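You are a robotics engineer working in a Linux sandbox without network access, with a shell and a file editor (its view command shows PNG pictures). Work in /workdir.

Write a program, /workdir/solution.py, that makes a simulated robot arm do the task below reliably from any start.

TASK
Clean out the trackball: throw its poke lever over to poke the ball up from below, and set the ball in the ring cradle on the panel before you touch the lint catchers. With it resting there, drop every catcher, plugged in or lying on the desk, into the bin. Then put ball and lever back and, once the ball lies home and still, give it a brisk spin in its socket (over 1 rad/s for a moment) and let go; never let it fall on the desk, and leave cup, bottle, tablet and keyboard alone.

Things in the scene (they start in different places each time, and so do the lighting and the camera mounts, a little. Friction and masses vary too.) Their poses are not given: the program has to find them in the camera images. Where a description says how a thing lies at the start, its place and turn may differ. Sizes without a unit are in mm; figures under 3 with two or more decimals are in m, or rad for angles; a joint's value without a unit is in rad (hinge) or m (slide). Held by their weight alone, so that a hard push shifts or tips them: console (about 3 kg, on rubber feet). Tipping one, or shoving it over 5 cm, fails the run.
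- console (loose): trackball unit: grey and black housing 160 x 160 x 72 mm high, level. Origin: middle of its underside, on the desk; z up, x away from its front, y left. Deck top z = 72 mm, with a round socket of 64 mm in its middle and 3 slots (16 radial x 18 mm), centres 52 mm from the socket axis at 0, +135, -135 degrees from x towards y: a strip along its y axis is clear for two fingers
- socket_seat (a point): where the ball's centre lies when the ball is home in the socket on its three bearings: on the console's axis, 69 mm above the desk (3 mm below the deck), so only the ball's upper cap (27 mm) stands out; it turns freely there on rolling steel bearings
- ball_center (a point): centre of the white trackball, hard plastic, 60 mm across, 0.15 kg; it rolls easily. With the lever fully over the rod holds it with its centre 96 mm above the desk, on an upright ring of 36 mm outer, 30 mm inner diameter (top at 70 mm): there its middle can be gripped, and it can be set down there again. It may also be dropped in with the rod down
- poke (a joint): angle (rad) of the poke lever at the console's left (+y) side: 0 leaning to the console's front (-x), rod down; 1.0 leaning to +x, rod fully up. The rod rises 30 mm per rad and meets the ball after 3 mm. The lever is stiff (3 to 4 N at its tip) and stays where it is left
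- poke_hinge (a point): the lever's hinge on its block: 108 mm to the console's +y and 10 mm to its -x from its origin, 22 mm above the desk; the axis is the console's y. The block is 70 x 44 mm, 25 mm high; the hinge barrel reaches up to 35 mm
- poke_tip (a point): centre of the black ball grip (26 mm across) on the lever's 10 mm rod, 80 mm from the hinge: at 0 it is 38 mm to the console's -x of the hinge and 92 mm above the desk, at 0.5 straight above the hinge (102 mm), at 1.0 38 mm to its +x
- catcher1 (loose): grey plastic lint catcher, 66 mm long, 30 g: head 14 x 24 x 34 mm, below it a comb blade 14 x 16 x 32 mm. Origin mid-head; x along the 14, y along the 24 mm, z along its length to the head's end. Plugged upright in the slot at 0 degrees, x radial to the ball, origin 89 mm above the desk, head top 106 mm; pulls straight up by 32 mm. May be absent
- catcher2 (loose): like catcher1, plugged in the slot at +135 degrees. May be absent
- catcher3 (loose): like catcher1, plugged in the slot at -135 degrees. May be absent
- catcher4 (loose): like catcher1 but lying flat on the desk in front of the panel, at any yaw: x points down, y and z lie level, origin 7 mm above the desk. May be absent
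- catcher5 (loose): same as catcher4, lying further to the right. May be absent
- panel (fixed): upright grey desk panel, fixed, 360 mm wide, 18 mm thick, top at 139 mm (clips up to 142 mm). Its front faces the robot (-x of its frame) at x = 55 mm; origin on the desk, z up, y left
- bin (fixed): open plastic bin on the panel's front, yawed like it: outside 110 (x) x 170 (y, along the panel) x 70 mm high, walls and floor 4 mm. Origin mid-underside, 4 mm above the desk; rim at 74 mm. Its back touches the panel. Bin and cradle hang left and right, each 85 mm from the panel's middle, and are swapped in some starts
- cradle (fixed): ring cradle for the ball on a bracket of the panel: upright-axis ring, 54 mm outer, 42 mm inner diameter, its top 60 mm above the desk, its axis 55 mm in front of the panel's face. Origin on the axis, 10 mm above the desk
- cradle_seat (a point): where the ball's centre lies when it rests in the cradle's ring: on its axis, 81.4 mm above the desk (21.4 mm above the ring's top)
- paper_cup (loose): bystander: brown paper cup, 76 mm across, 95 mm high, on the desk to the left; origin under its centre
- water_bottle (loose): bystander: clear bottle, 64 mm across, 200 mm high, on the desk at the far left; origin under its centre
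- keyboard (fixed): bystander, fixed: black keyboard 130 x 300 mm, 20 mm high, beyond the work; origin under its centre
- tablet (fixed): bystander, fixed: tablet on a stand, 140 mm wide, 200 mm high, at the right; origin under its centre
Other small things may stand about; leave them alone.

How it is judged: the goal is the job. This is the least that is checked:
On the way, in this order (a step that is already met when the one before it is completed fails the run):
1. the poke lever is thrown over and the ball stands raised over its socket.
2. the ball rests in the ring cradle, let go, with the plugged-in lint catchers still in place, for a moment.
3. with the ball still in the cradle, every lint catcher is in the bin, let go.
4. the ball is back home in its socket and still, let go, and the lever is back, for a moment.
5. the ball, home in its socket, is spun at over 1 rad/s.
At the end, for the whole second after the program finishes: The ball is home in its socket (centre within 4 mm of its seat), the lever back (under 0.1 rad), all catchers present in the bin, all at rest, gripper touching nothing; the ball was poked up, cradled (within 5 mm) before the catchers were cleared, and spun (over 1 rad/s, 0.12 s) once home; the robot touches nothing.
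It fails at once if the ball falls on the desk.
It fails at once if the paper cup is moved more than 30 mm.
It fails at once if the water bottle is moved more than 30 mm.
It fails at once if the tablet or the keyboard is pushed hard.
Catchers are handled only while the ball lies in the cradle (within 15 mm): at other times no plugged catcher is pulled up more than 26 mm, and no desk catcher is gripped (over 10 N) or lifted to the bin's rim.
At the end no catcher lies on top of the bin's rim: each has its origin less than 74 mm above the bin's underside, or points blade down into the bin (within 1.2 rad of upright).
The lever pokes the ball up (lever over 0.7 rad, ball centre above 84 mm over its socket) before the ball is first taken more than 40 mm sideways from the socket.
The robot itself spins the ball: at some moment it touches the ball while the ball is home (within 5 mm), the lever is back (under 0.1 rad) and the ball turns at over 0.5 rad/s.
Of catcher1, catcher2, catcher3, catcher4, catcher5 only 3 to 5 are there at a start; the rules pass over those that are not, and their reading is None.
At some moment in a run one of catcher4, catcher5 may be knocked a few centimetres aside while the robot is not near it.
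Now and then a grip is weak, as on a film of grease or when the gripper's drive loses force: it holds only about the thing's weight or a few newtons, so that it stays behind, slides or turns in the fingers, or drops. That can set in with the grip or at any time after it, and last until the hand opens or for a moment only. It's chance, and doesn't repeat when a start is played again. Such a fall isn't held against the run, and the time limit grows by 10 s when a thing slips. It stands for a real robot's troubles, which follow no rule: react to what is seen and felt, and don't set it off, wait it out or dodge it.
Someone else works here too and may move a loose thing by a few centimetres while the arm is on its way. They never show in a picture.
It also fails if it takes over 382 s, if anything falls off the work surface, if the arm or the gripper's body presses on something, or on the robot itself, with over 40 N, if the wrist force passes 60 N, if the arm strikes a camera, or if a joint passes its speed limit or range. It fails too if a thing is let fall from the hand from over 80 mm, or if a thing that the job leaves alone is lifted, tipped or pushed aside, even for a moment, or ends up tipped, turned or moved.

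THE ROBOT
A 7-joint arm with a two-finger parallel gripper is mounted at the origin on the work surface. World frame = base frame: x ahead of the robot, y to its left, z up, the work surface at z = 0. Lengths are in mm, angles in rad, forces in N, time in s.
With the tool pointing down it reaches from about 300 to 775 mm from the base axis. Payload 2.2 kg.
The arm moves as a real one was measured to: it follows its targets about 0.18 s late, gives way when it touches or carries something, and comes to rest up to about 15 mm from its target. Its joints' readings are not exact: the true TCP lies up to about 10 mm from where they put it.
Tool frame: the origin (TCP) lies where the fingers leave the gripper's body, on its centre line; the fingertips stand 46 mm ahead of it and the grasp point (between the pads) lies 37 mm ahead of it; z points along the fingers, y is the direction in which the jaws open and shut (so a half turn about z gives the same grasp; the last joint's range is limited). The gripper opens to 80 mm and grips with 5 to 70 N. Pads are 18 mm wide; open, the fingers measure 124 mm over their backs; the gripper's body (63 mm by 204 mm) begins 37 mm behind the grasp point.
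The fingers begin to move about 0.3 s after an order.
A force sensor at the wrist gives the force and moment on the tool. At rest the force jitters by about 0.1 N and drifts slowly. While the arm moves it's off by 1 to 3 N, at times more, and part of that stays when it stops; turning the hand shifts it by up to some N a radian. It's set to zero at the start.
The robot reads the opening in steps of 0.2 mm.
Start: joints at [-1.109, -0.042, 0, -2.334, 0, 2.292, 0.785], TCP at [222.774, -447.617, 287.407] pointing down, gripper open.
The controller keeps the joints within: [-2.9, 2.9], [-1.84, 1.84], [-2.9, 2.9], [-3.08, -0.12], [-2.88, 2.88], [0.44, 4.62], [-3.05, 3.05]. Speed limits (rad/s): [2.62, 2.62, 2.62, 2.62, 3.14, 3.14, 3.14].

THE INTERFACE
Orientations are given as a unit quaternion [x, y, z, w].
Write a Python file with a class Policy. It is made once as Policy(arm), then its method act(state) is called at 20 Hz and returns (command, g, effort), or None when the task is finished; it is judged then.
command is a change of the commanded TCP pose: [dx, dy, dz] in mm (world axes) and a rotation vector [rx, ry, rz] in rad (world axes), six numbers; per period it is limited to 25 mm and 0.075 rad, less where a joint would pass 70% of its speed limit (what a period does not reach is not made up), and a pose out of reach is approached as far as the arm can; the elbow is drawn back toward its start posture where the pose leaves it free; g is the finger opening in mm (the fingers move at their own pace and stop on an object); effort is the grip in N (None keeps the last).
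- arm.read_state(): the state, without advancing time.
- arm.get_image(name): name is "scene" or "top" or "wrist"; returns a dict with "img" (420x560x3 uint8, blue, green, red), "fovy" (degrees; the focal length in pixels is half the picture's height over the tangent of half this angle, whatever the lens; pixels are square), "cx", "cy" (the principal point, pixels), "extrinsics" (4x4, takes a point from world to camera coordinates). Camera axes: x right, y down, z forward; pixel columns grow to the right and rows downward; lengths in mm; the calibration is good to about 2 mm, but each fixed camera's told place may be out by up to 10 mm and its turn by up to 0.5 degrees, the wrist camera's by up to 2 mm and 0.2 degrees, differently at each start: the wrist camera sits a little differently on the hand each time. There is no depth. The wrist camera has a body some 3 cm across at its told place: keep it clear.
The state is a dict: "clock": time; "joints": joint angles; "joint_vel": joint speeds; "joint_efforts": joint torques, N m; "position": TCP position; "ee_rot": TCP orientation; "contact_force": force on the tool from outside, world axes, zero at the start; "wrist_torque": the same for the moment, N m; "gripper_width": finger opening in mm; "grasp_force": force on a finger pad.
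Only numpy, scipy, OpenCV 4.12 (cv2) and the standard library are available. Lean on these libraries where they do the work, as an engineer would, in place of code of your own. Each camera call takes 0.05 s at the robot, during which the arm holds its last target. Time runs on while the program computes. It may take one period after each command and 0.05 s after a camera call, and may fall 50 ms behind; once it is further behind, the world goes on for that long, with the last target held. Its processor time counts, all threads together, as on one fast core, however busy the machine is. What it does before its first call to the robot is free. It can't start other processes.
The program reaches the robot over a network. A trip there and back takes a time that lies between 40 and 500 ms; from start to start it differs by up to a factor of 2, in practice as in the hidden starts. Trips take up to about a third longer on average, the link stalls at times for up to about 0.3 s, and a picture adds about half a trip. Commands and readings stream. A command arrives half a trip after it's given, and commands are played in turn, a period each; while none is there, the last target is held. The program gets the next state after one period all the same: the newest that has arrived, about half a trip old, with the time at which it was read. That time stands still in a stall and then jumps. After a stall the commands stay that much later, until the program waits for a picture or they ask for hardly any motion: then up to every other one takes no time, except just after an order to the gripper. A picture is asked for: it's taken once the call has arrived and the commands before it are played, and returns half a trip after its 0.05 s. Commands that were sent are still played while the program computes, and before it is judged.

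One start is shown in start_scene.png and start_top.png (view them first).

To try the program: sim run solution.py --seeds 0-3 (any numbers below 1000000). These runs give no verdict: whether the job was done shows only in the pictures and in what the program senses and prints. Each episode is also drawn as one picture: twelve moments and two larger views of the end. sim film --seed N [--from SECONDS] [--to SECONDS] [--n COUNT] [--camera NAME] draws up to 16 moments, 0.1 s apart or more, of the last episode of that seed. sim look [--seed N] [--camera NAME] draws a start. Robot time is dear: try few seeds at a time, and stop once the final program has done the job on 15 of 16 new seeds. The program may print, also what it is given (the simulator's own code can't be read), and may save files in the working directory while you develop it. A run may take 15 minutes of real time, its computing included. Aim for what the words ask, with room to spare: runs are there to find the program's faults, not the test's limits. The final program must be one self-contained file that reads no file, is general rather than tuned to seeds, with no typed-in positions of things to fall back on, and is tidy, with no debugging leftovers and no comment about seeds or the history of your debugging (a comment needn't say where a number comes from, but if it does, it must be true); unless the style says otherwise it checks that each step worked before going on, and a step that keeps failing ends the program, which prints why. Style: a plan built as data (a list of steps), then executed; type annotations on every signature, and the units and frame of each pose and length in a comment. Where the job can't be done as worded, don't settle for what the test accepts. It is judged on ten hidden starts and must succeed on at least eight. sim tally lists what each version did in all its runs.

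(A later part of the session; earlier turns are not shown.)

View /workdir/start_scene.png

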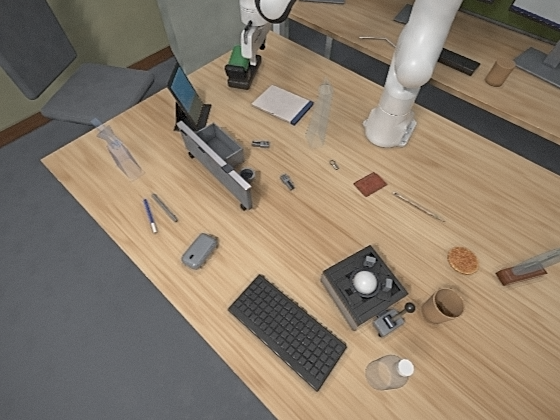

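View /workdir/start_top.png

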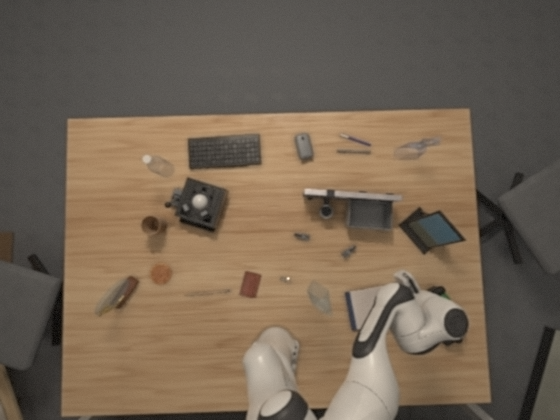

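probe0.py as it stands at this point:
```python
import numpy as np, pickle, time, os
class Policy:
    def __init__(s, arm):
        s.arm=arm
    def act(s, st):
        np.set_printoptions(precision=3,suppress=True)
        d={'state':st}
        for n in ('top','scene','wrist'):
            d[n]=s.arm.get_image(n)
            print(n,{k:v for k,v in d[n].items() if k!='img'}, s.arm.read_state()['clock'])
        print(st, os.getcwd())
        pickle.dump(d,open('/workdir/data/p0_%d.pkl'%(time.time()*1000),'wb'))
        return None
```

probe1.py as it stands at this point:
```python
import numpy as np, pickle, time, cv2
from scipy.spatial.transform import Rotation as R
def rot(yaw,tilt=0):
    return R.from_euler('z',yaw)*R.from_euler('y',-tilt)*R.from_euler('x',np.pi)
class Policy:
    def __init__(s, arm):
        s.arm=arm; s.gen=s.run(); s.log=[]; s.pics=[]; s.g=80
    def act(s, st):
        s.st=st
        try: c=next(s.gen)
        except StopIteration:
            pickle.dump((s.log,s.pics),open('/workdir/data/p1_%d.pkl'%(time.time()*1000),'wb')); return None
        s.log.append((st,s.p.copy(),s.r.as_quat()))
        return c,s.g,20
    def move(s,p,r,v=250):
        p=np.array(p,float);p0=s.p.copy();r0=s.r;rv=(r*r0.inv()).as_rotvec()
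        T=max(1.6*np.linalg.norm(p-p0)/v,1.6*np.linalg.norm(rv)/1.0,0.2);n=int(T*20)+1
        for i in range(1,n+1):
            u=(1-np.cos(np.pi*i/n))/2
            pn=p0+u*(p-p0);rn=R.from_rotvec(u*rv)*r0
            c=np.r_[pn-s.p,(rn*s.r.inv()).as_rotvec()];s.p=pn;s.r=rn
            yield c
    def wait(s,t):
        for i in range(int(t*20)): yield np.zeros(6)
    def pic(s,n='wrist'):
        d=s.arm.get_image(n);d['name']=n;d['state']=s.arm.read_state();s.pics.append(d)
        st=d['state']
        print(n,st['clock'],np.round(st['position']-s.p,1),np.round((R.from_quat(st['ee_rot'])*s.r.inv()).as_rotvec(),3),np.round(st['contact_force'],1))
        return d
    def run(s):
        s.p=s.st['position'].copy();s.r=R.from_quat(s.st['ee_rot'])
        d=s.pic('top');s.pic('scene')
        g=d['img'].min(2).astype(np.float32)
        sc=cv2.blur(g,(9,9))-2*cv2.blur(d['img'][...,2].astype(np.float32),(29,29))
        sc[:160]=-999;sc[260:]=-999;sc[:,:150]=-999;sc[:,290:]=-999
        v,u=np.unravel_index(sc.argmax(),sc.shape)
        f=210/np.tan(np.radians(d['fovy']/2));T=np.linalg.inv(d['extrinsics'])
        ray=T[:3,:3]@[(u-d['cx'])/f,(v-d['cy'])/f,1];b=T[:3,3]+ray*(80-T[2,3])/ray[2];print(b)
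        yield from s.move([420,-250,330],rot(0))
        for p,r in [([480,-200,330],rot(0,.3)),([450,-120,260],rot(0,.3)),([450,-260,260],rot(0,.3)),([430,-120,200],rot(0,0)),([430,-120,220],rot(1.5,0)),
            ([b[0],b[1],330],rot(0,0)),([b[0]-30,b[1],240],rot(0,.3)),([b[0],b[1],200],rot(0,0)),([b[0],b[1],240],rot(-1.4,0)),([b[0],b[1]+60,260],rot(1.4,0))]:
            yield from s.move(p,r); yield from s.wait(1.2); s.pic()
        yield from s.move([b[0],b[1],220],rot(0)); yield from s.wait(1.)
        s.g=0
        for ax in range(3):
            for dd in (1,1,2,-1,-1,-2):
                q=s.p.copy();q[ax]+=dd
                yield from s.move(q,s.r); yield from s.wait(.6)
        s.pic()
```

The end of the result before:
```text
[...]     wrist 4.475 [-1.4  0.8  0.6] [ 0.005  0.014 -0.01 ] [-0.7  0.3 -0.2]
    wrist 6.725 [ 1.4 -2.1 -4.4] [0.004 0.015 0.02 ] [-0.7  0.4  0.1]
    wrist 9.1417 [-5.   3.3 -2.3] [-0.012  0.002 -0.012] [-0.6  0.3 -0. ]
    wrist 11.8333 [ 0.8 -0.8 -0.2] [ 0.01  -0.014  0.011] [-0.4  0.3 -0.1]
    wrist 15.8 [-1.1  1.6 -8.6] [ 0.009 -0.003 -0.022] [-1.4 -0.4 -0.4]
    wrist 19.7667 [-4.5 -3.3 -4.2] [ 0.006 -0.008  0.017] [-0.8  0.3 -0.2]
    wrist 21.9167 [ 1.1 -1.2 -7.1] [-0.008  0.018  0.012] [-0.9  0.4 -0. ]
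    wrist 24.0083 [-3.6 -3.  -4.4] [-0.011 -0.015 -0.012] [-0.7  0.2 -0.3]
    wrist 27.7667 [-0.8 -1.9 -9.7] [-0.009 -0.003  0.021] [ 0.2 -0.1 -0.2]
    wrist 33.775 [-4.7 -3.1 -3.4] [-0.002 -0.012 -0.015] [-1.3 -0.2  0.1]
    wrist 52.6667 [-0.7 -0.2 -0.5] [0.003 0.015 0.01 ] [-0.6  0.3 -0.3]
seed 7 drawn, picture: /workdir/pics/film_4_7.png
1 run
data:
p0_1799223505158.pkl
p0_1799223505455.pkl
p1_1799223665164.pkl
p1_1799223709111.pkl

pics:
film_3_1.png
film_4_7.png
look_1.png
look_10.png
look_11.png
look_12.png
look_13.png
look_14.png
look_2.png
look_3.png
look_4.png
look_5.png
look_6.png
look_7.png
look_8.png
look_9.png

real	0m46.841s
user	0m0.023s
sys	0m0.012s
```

```bash
cd /workdir; python3 -c "
import pickle,glob,numpy as np,cv2
for k,f in enumerate(sorted(glob.glob('data/p1*'))):
    log,pics=pickle.load(open(f,'rb'))
    I=[p['img'] for p in pics[1:]]
    cv2.imwrite(f'm{k}.png',np.vstack([np.hstack(I[i:i+3]) for i in (0,3,6,9)]))
"
```

View /workdir/m0.png

View /workdir/m1.png

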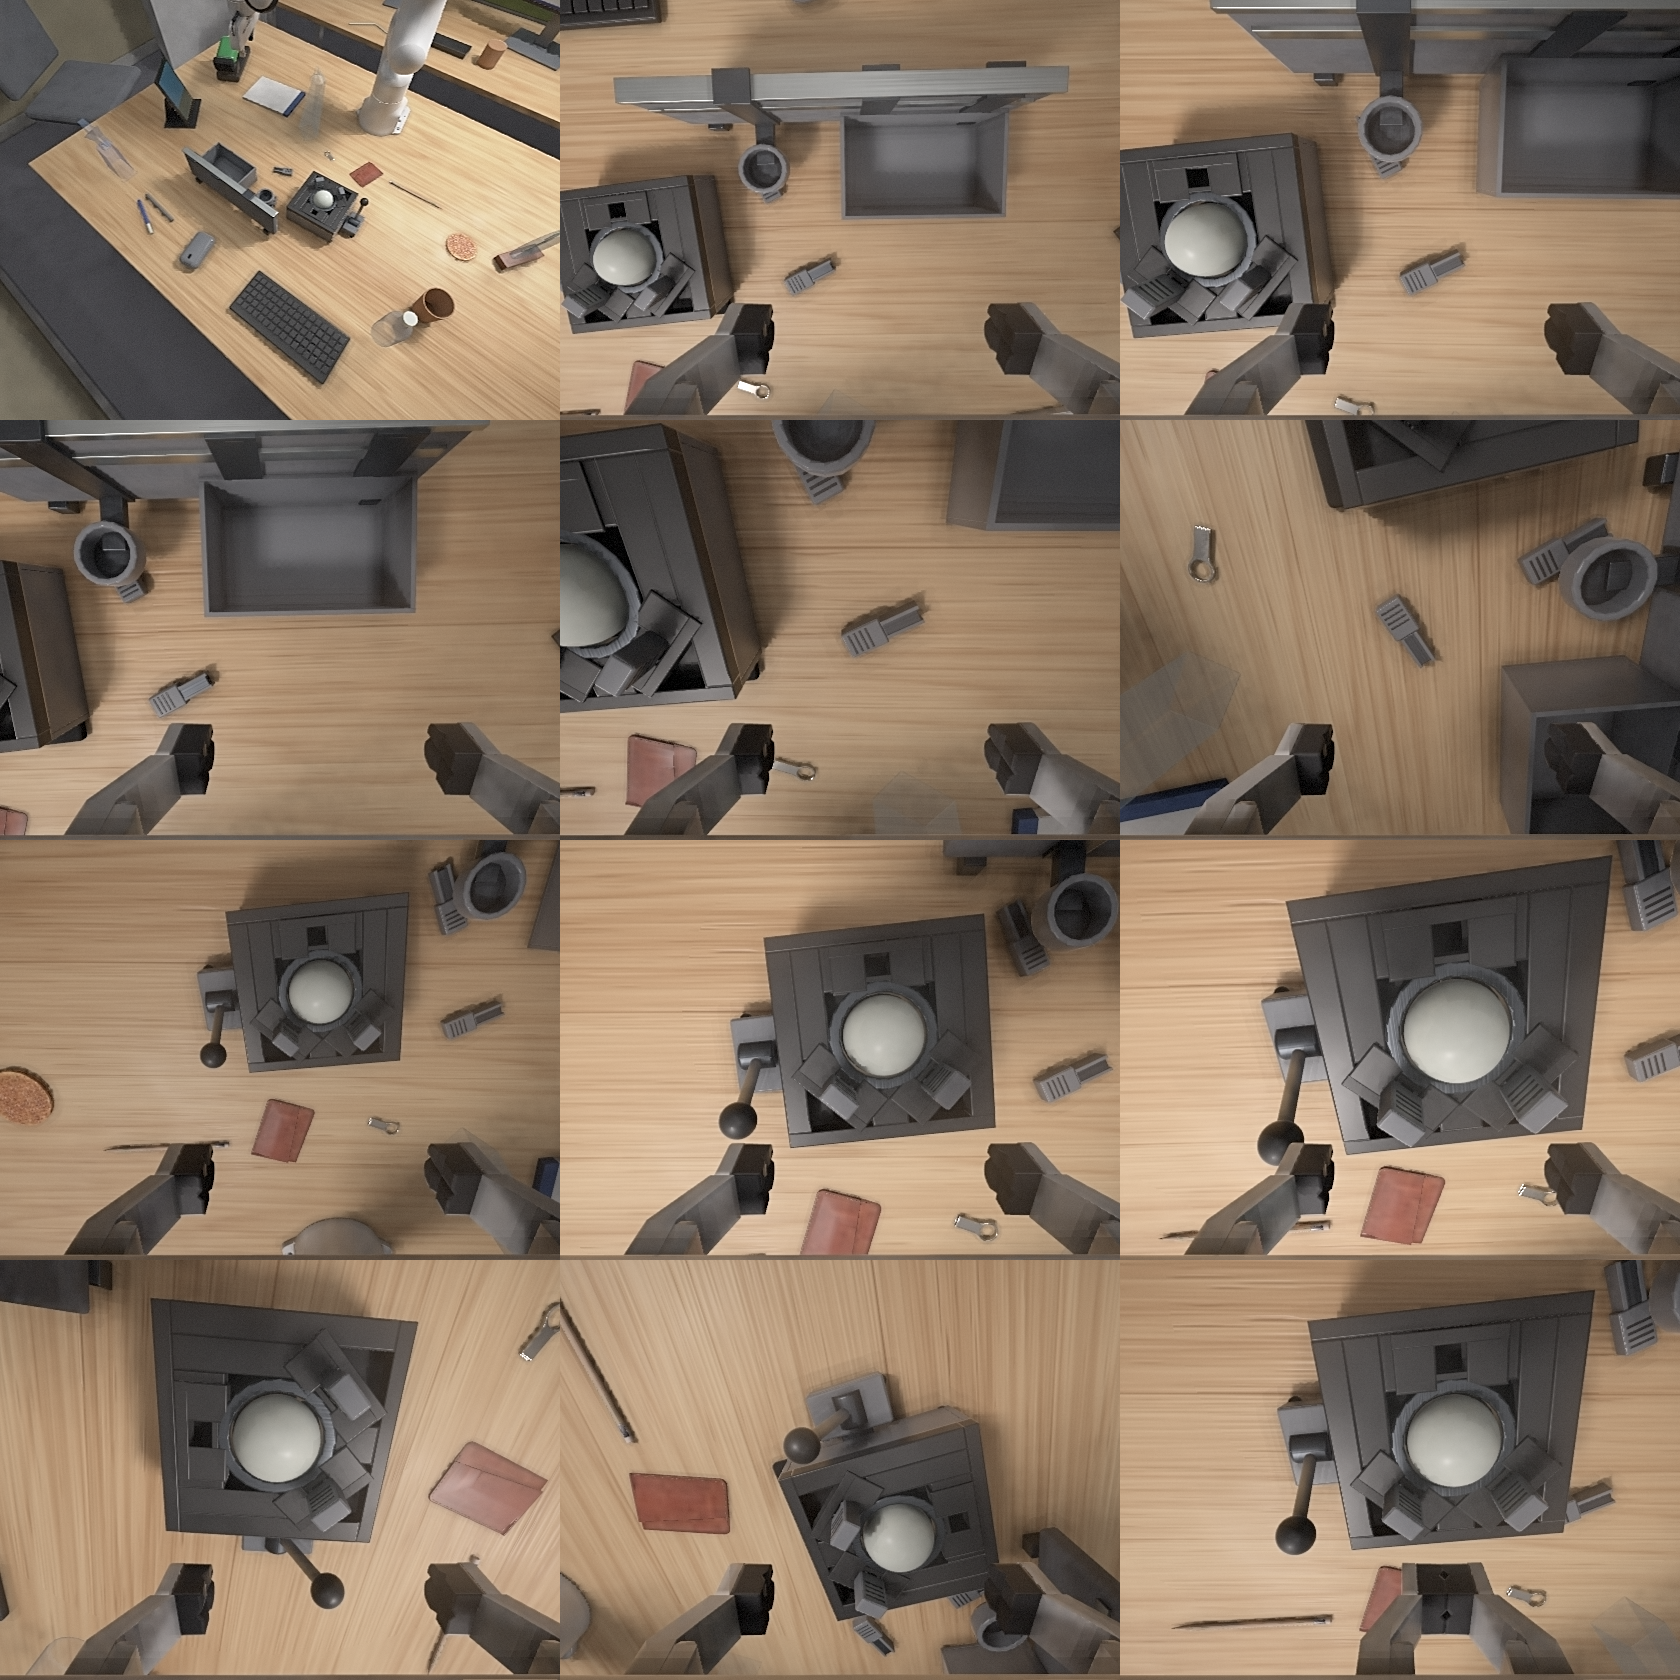

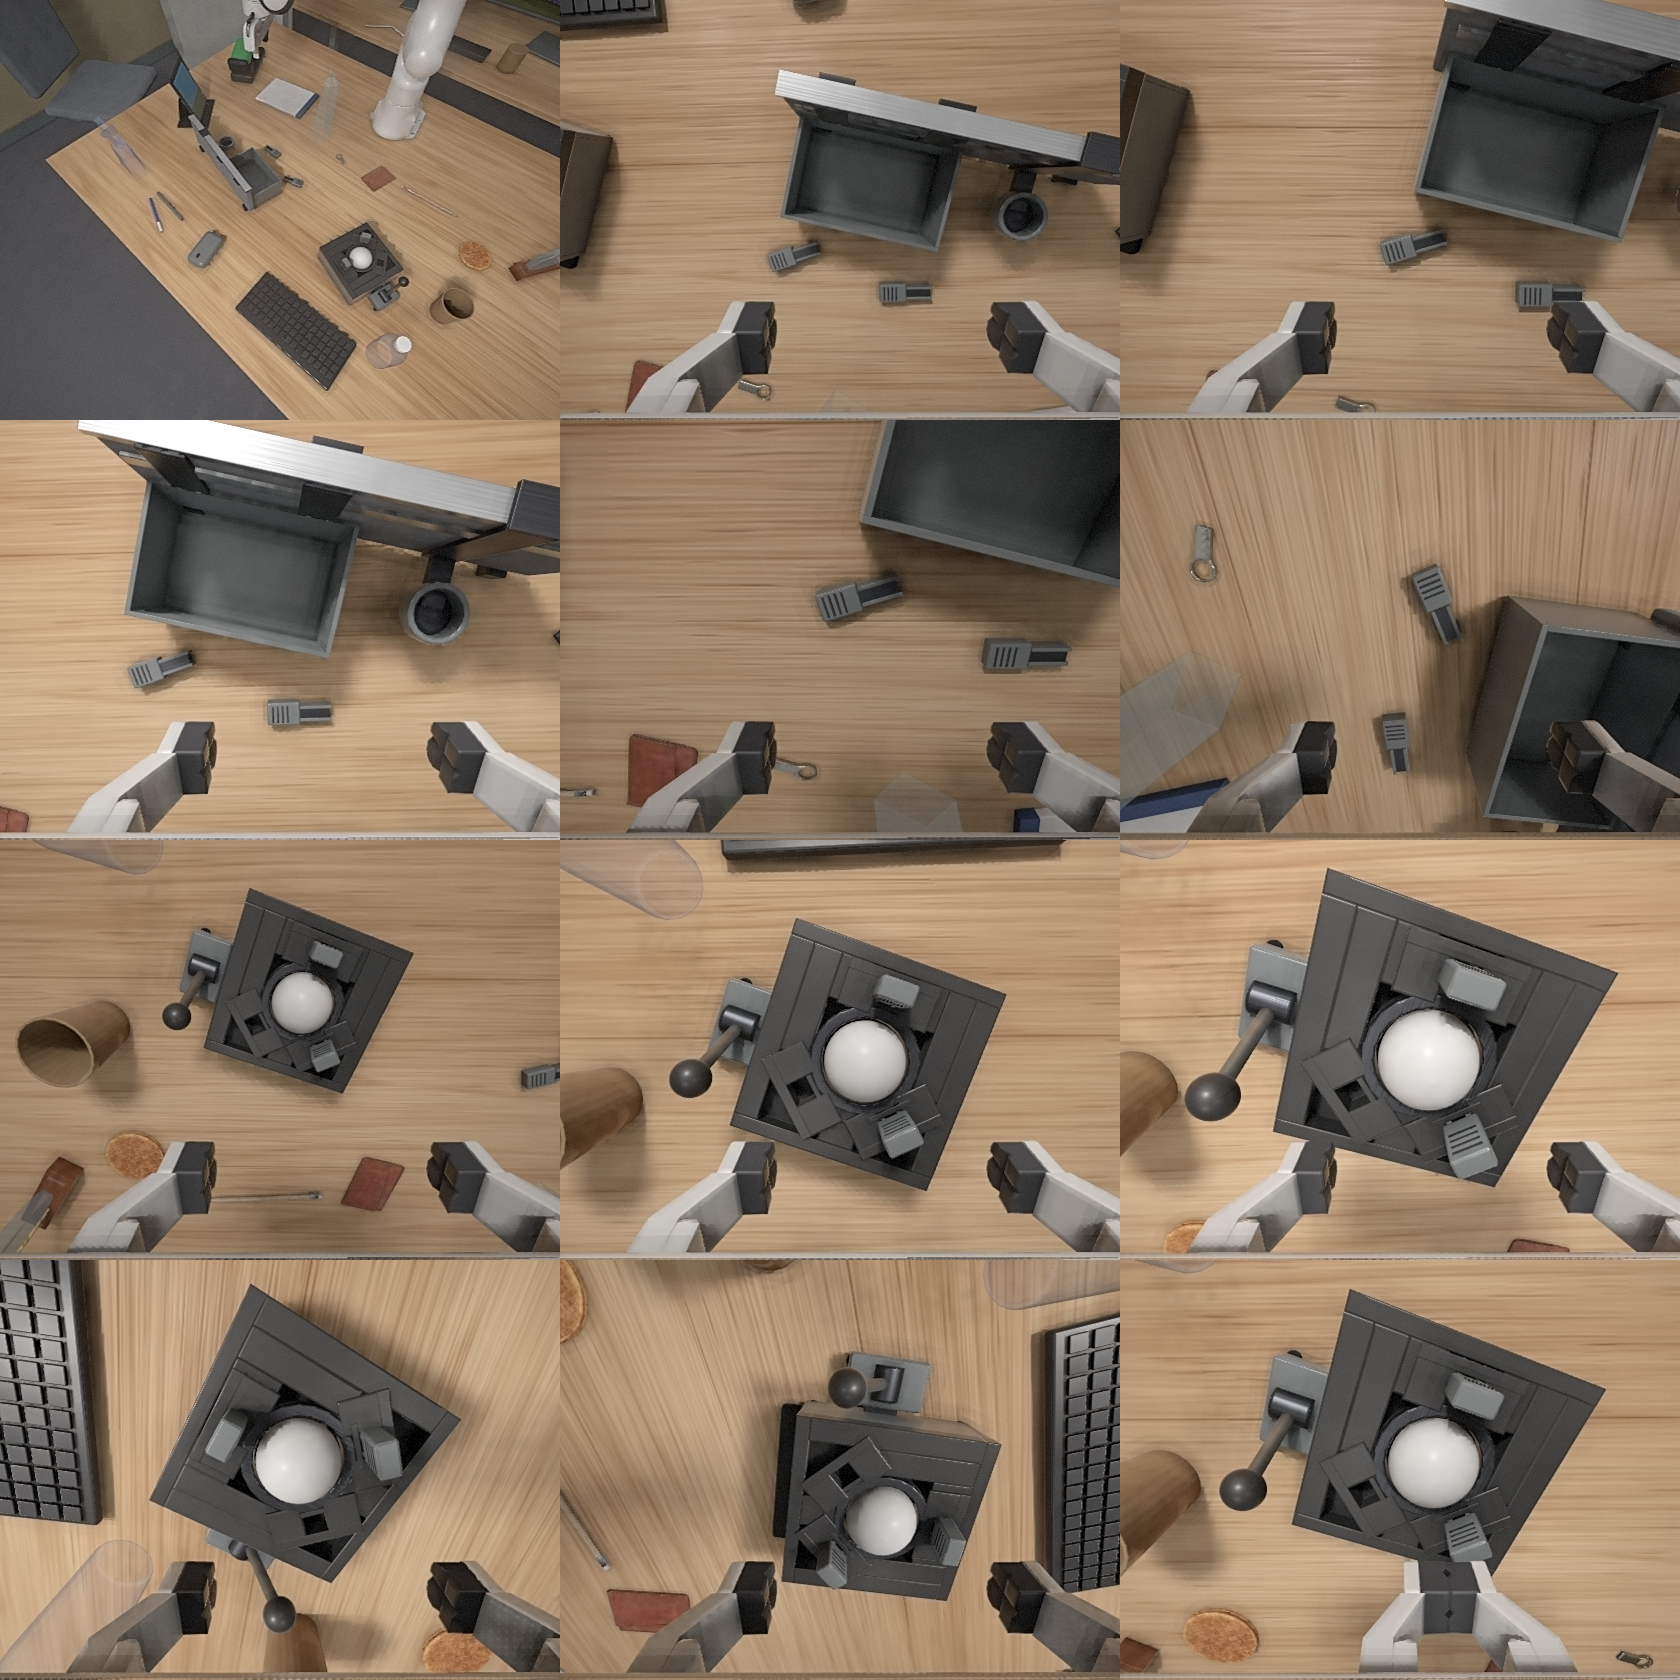

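```bash
cd /workdir; cat > plot.py <<'E'
import numpy as np,cv2
def plot(rows,fn,W=1600,H=220):
    im=np.full((H*len(rows),W,3),255,np.uint8)
    for k,(name,curves) in enumerate(rows):
        t0=min(c[0].min() for c in curves);t1=max(c[0].max() for c in curves)
        lo=min(c[1].min() for c in curves);hi=max(c[1].max() for c in curves)+1e-9
        for t in range(int(t0)+1,int(t1)+1):
            x=int((t-t0)/(t1-t0)*(W-1));cv2.line(im,(x,k*H),(x,k*H+H),(225,225,225));cv2.putText(im,str(t),(x,k*H+H-2),0,.35,(0,0,0))
        for (t,y),col in zip(curves,[(255,0,0),(0,0,255),(0,150,0),(0,0,0)]):
            cv2.polylines(im,[np.c_[(t-t0)/(t1-t0)*(W-1),k*H+10+(hi-y)/(hi-lo)*(H-20)].astype(np.int32)],False,col)
        cv2.putText(im,f'{name} [{lo:.3f},{hi:.3f}]',(5,k*H+15),0,.5,(0,0,0))
    cv2.imwrite(fn,im)
E
python3 -c "
import pickle,glob,numpy as np
from plot import plot
log,pics=pickle.load(open(sorted(glob.glob('data/p1*'))[0],'rb'))
t=np.array([l[0]['clock'] for l in log]);P=np.array([l[0]['position'] for l in log]);C=np.array([l[1] for l in log]);F=np.array([l[0]['contact_force'] for l in log]);w=np.array([l[0]['gripper_width'] for l in log])
m=t>35.5;n=t<16
plot([('xyz'[i],[(t[m],C[m,i]),(t[m],P[m,i])]) for i in range(3)]+[('w',[(t[m],w[m])])]+[('err',[(t[n],(P-C)[n,i].clip(-15,15)) for i in range(3)]),('F',[(t,F[:,i]) for i in range(3)])],'m.png')
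print(np.diff(t)[100:140])
"; sim run probe0.py --seeds 2-25 > /dev/null; ls data | wc -l
```

View /workdir/m.png

```text
[0.05   0.0583 0.05   0.0417 0.05   0.05   0.0333 0.075  0.0417 0.0583
 0.2917 0.0583 0.025  0.0667 0.0583 0.0333 0.0584 0.0416 0.0667 0.0333
 0.0667 0.05   0.05   0.0333 0.05   0.0667 0.05   0.05   0.05   0.05
 0.0333 0.0667 0.0417 0.0416 0.0667 0.05   0.025  0.075  0.05   0.0417]
28
```

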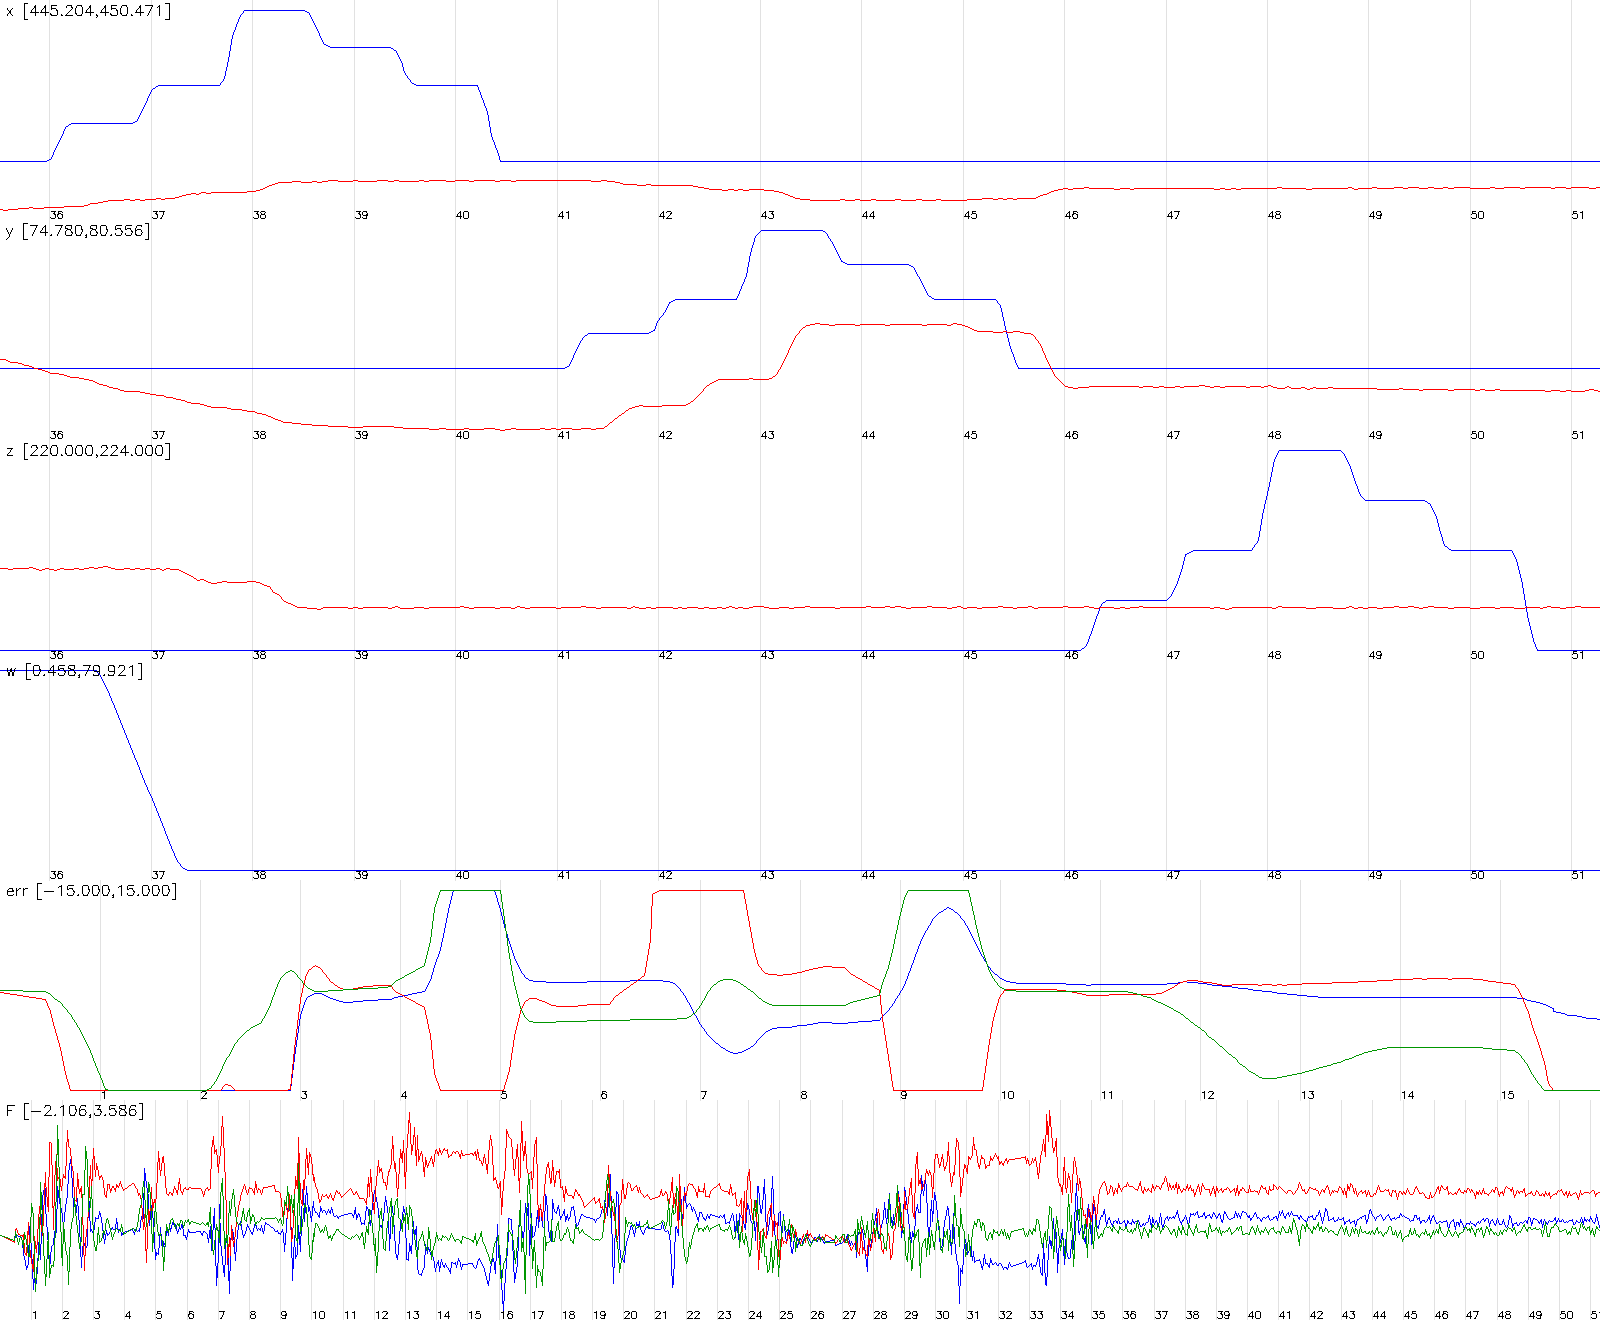

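```bash
cd /workdir; cat > kin.py <<'E'
import numpy as np
from scipy.spatial.transform import Rotation as R
DH=[(0,333,0),(0,0,-1),(0,316,1),(82.5,0,1),(-82.5,384,-1),(0,0,1),(88,0,1)]
def fk(q):
    T=np.eye(4);Z=[];O=[]
    for (a,d,al),t in zip(DH,q):
        ca,sa=np.cos(al*np.pi/2),np.sin(al*np.pi/2);c,s=np.cos(t),np.sin(t)
        T=T@np.array([[c,-s,0,a],[s*ca,c*ca,-sa,-d*sa],[s*sa,c*sa,ca,d*ca],[0,0,0,1]]);Z.append(T[:3,2]);O.append(T[:3,3])
    E=np.eye(4);E[:3,:3]=R.from_euler('z',-np.pi/4).as_matrix();E[2,3]=173
    T=T@E;Z=np.array(Z);O=np.array(O)
    return T,np.vstack([np.cross(Z,T[:3,3]-O).T,Z.T])
E
python3 -c "
import pickle,glob,numpy as np
from plot import plot
from kin import *
np.set_printoptions(precision=4,suppress=True,linewidth=150)
log,pics=pickle.load(open(sorted(glob.glob('data/p1*'))[0],'rb'))
for k in (0,200,400):
    s=log[k][0];T,J=fk(s['joints']);print(T[:3,3]-s['position'],(R.from_matrix(T[:3,:3])*R.from_quat(s['ee_rot']).inv()).as_rotvec(),s['joints'])
t=np.array([l[0]['clock'] for l in log]);Q=np.array([l[0]['joints'] for l in log]);E=[]
for k,l in enumerate(log):
    s=l[0];c=log[max(k-6,0)];T,J=fk(s['joints'])
    e=np.r_[c[1]-s['position'],(R.from_quat(c[2])*R.from_quat(s['ee_rot']).inv()).as_rotvec()]
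    E.append(np.linalg.pinv(J)@e)
E=np.array(E);V=np.gradient(Q,axis=0)*20
plot([('q%d'%(i+1),[(t,E[:,i].clip(-.03,.03)),(t,V[:,i].clip(-.03,.03))]) for i in range(7)],'m.png',H=190)
"
```

View /workdir/m.png

```text
[-0. -0.  0.] [ 0. -0.  0.] [-1.1091 -0.0426  0.0001 -2.3375  0.      2.2924  0.7854]
[-0. -0. -0.] [-0. -0.  0.] [-0.3319 -0.0082  0.0578 -2.5763  0.0264  2.5785  0.4777]
[ 0. -0.  0.] [-0.  0.  0.] [ 0.0715  0.003   0.0952 -2.5755 -0.0272  2.5889  0.9862]
```

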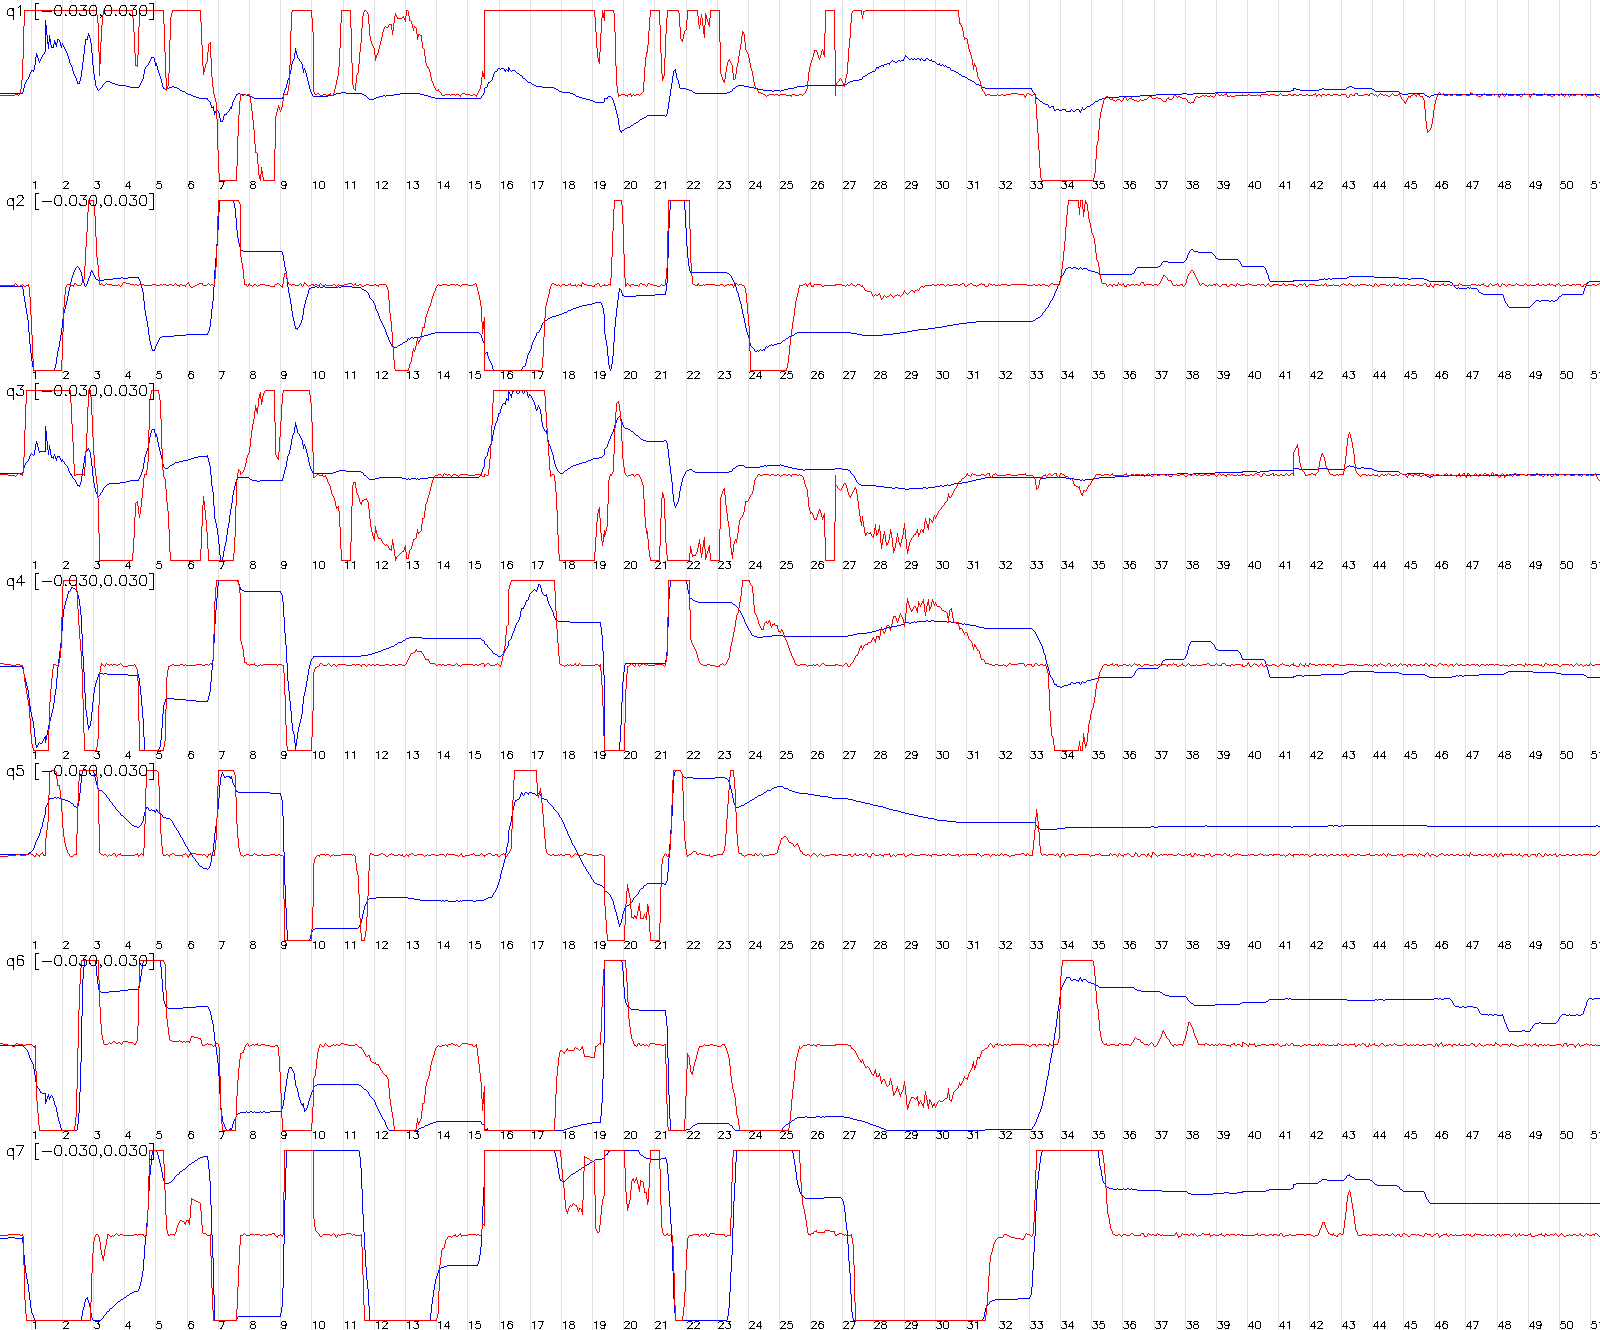

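```bash
cd /workdir; cat > probe2.py <<'E'
from importlib import import_module
E
python3 - <<'E'
s=open('/workdir/probe1.py').read()
s=s[:s.index("        d=s.pic('top')")].replace('p1_','p2_')
s+='''        rng=np.random.default_rng(0)
        yield from s.move([420,-250,330],rot(0))
        for c,y in (([500,-150,260],0),([430,100,200],1.2),([600,200,230],-.3)):
            yield from s.move(c,rot(y)); yield from s.wait(1)
            for k in range(9):
                yield from s.move(np.array(c)+rng.uniform(-25,25,3),R.from_rotvec(rng.uniform(-.12,.12,3))*rot(y),v=40); yield from s.wait(.6)
'''
open('/workdir/probe2.py','w').write(s)
E
sim run probe2.py --seeds 4-4; python3 -c "
import pickle,glob,numpy as np
from plot import plot
log,pics=pickle.load(open(sorted(glob.glob('data/p1*'))[0],'rb'))
t=np.array([l[0]['clock'] for l in log]);E=np.array([l[0]['joint_efforts'] for l in log]);m=t>33
plot([(str(i),[(t[m],E[m,i])]) for i in range(7)],'m.png',H=120)"
```

View /workdir/m.png

```text
seed 4: ran (68.73 s)
  peaks (forces smoothed over 0.04 s; joint_speed as a share of its limit): {'wrist_N': 1.02, 'joint_speed': 0.32}
seed 4 drawn, picture: /workdir/pics/film_29_4.png
1 run
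```

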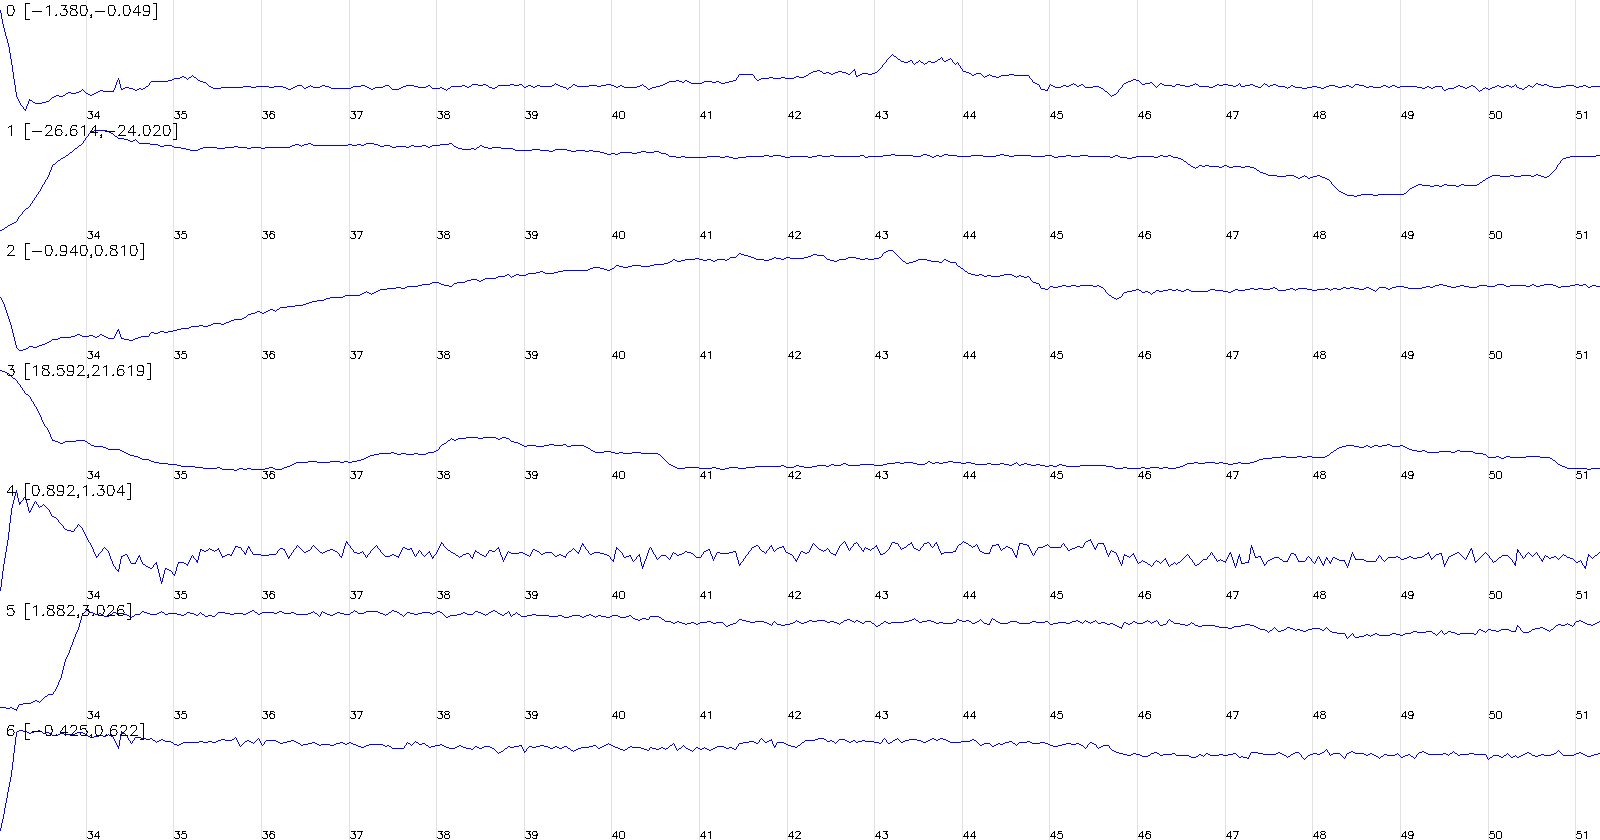

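```bash
cd /workdir; cat > ident.py <<'E'
import pickle,glob,numpy as np
from plot import plot
from kin import *
from scipy.optimize import least_squares
np.set_printoptions(precision=3,suppress=True,linewidth=150)
log,pics=pickle.load(open(sorted(glob.glob('data/p2*'))[0],'rb'))
t=np.array([l[0]['clock'] for l in log]);Q=np.array([l[0]['joints'] for l in log]);V=np.array([l[0]['joint_vel'] for l in log]);TAU=np.array([l[0]['joint_efforts'] for l in log])
# gravity regressor
def greg(q):
    T=np.eye(4);Ts=[]
    for (a,d,al),th in zip(DH,q):
        ca,sa=np.cos(al*np.pi/2),np.sin(al*np.pi/2);c,s=np.cos(th),np.sin(th)
        T=T@np.array([[c,-s,0,a/1e3],[s*ca,c*ca,-sa,-d*sa/1e3],[s*sa,c*sa,ca,d*ca/1e3],[0,0,0,1]]);Ts.append(T)
    Y=np.zeros((7,28))
    for i in range(7):
        for j in range(i+1):
            z=Ts[j][:3,2];Y[j,4*i]=np.cross(z,Ts[i][:3,3]-Ts[j][:3,3])[2]
            for k in range(3):Y[j,4*i+1+k]=np.cross(z,Ts[i][:3,k])[2]
    return Y
Y=np.array([greg(q) for q in Q])
m=np.abs(V)>.015
A=np.concatenate([Y,np.sign(V)[:,:,None]*np.eye(7),V[:,:,None]*np.eye(7)],2);m&=(np.abs(V).max(1)<.2)[:,None]
x=np.linalg.lstsq(A[m],TAU[m],rcond=1e-6)[0];print('coulomb',x[28:35],'visc',x[35:],np.std(A[m]@x-TAU[m]))
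S=TAU-Y@x[:28]
for lag in (3,4,5,6):
  for off in (0,66,173):
    rows=[];ys=[]
    for k in range(10,len(log)):
        if np.abs(V[k]).max()>.2: continue
        s=log[k][0];c=log[k-lag];T,J=fk(s['joints']);J[:3]/=1e3
        e=np.r_[(c[1]-s['position'])/1e3,(R.from_quat(c[2])*R.from_quat(s['ee_rot']).inv()).as_rotvec()]
        eq=np.linalg.pinv(J)@e
        Jf=J.copy();Jf[:3]+=np.cross(J[3:].T,-off/1e3*T[:3,2]).T
        a=np.c_[np.diag(eq),Jf[:3].T@Jf[:3]@eq,Jf[3:].T@Jf[3:]@eq,-np.diag(V[k]),-Jf[:3].T@Jf[:3]@V[k],-Jf[3:].T@Jf[3:]@V[k],np.eye(7)]
        rows.append(a[[1,3,4,5,6]]);ys.append(S[k][[1,3,4,5,6]])
    a=np.vstack(rows);y=np.hstack(ys);p=np.linalg.lstsq(a,y,rcond=None)[0];print(lag,off,round(np.std(a@p-y),3),p[:9],p[9:18])
plot([('q%d'%(i+1),[(t,S[:,i]),(t,V[:,i].clip(-.03,.03)*20)]) for i in range(7)],'m.png',H=150)
E
python3 ident.py
```

View /workdir/m.png

```text
coulomb [0.664 1.193 0.662 1.006 0.836 0.606 0.518] visc [-1.672 -0.507  1.387 -0.075  0.191 -0.239 -0.047] 0.2076601149384168
3 0 0.42 [  0.     25.628  -0.     15.71   20.982  17.012  10.612 140.611   0.265] [ 0.     3.92  -0.     2.195  2.726  2.24   0.938 31.539  0.243]
3 66 0.421 [  0.     23.036  -0.     15.979  20.656  16.367  10.215 148.045   1.12 ] [ 0.     3.302 -0.     2.338  2.557  2.131  0.792 33.219  0.58 ]
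3 173 0.426 [  0.     19.245   0.     18.15   19.532  14.326  10.176 140.914   1.112] [-0.     2.436 -0.     2.951  2.201  1.784  0.687 31.105  0.721]
4 0 0.37 [  0.     30.565  -0.     19.056  24.741  20.201  12.072 164.637   1.392] [ 0.     6.359 -0.     4.087  3.602  2.963  1.513 29.95   0.582]
4 66 0.37 [  0.     27.43    0.     19.493  24.339  19.314  11.558 173.863   2.551] [-0.     5.731 -0.     4.314  3.427  2.815  1.361 31.602  0.974]
4 173 0.378 [  0.     22.934  -0.     22.179  22.987  16.773  11.491 164.794   2.589] [-0.     4.892  0.     5.012  3.065  2.44   1.241 29.009  1.14 ]
5 0 0.316 [  0.     35.537  -0.     22.28   28.239  23.032  13.032 188.986   3.   ] [-0.     8.457  0.     5.563  3.976  3.25   1.717 26.177  0.989]
5 66 0.316 [  0.     31.822  -0.     22.917  27.767  21.857  12.376 200.256   4.521] [ 0.     7.862 -0.     5.879  3.804  3.066  1.562 27.65   1.426]
5 173 0.326 [  0.     26.616   0.     26.173  26.187  18.771  12.283 188.742   4.609] [ 0.     7.113  0.     6.644  3.458  2.689  1.432 24.527  1.616]
6 0 0.267 [  0.     40.014   0.     24.809  30.986  25.054  13.368 210.405   4.755] [ 0.     9.83   0.     6.258  3.672  2.96   1.505 19.986  1.314]
6 66 0.267 [  0.     35.771  -0.     25.65   30.465  23.595  12.564 223.549   6.633] [ 0.     9.325  0.     6.647  3.517  2.761  1.358 21.054  1.763]
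6 173 0.28 [  0.     29.979   0.     29.452  28.702  20.01   12.46  209.08    6.741] [ 0.     8.748  0.     7.43   3.218  2.429  1.226 17.455  1.961]
```

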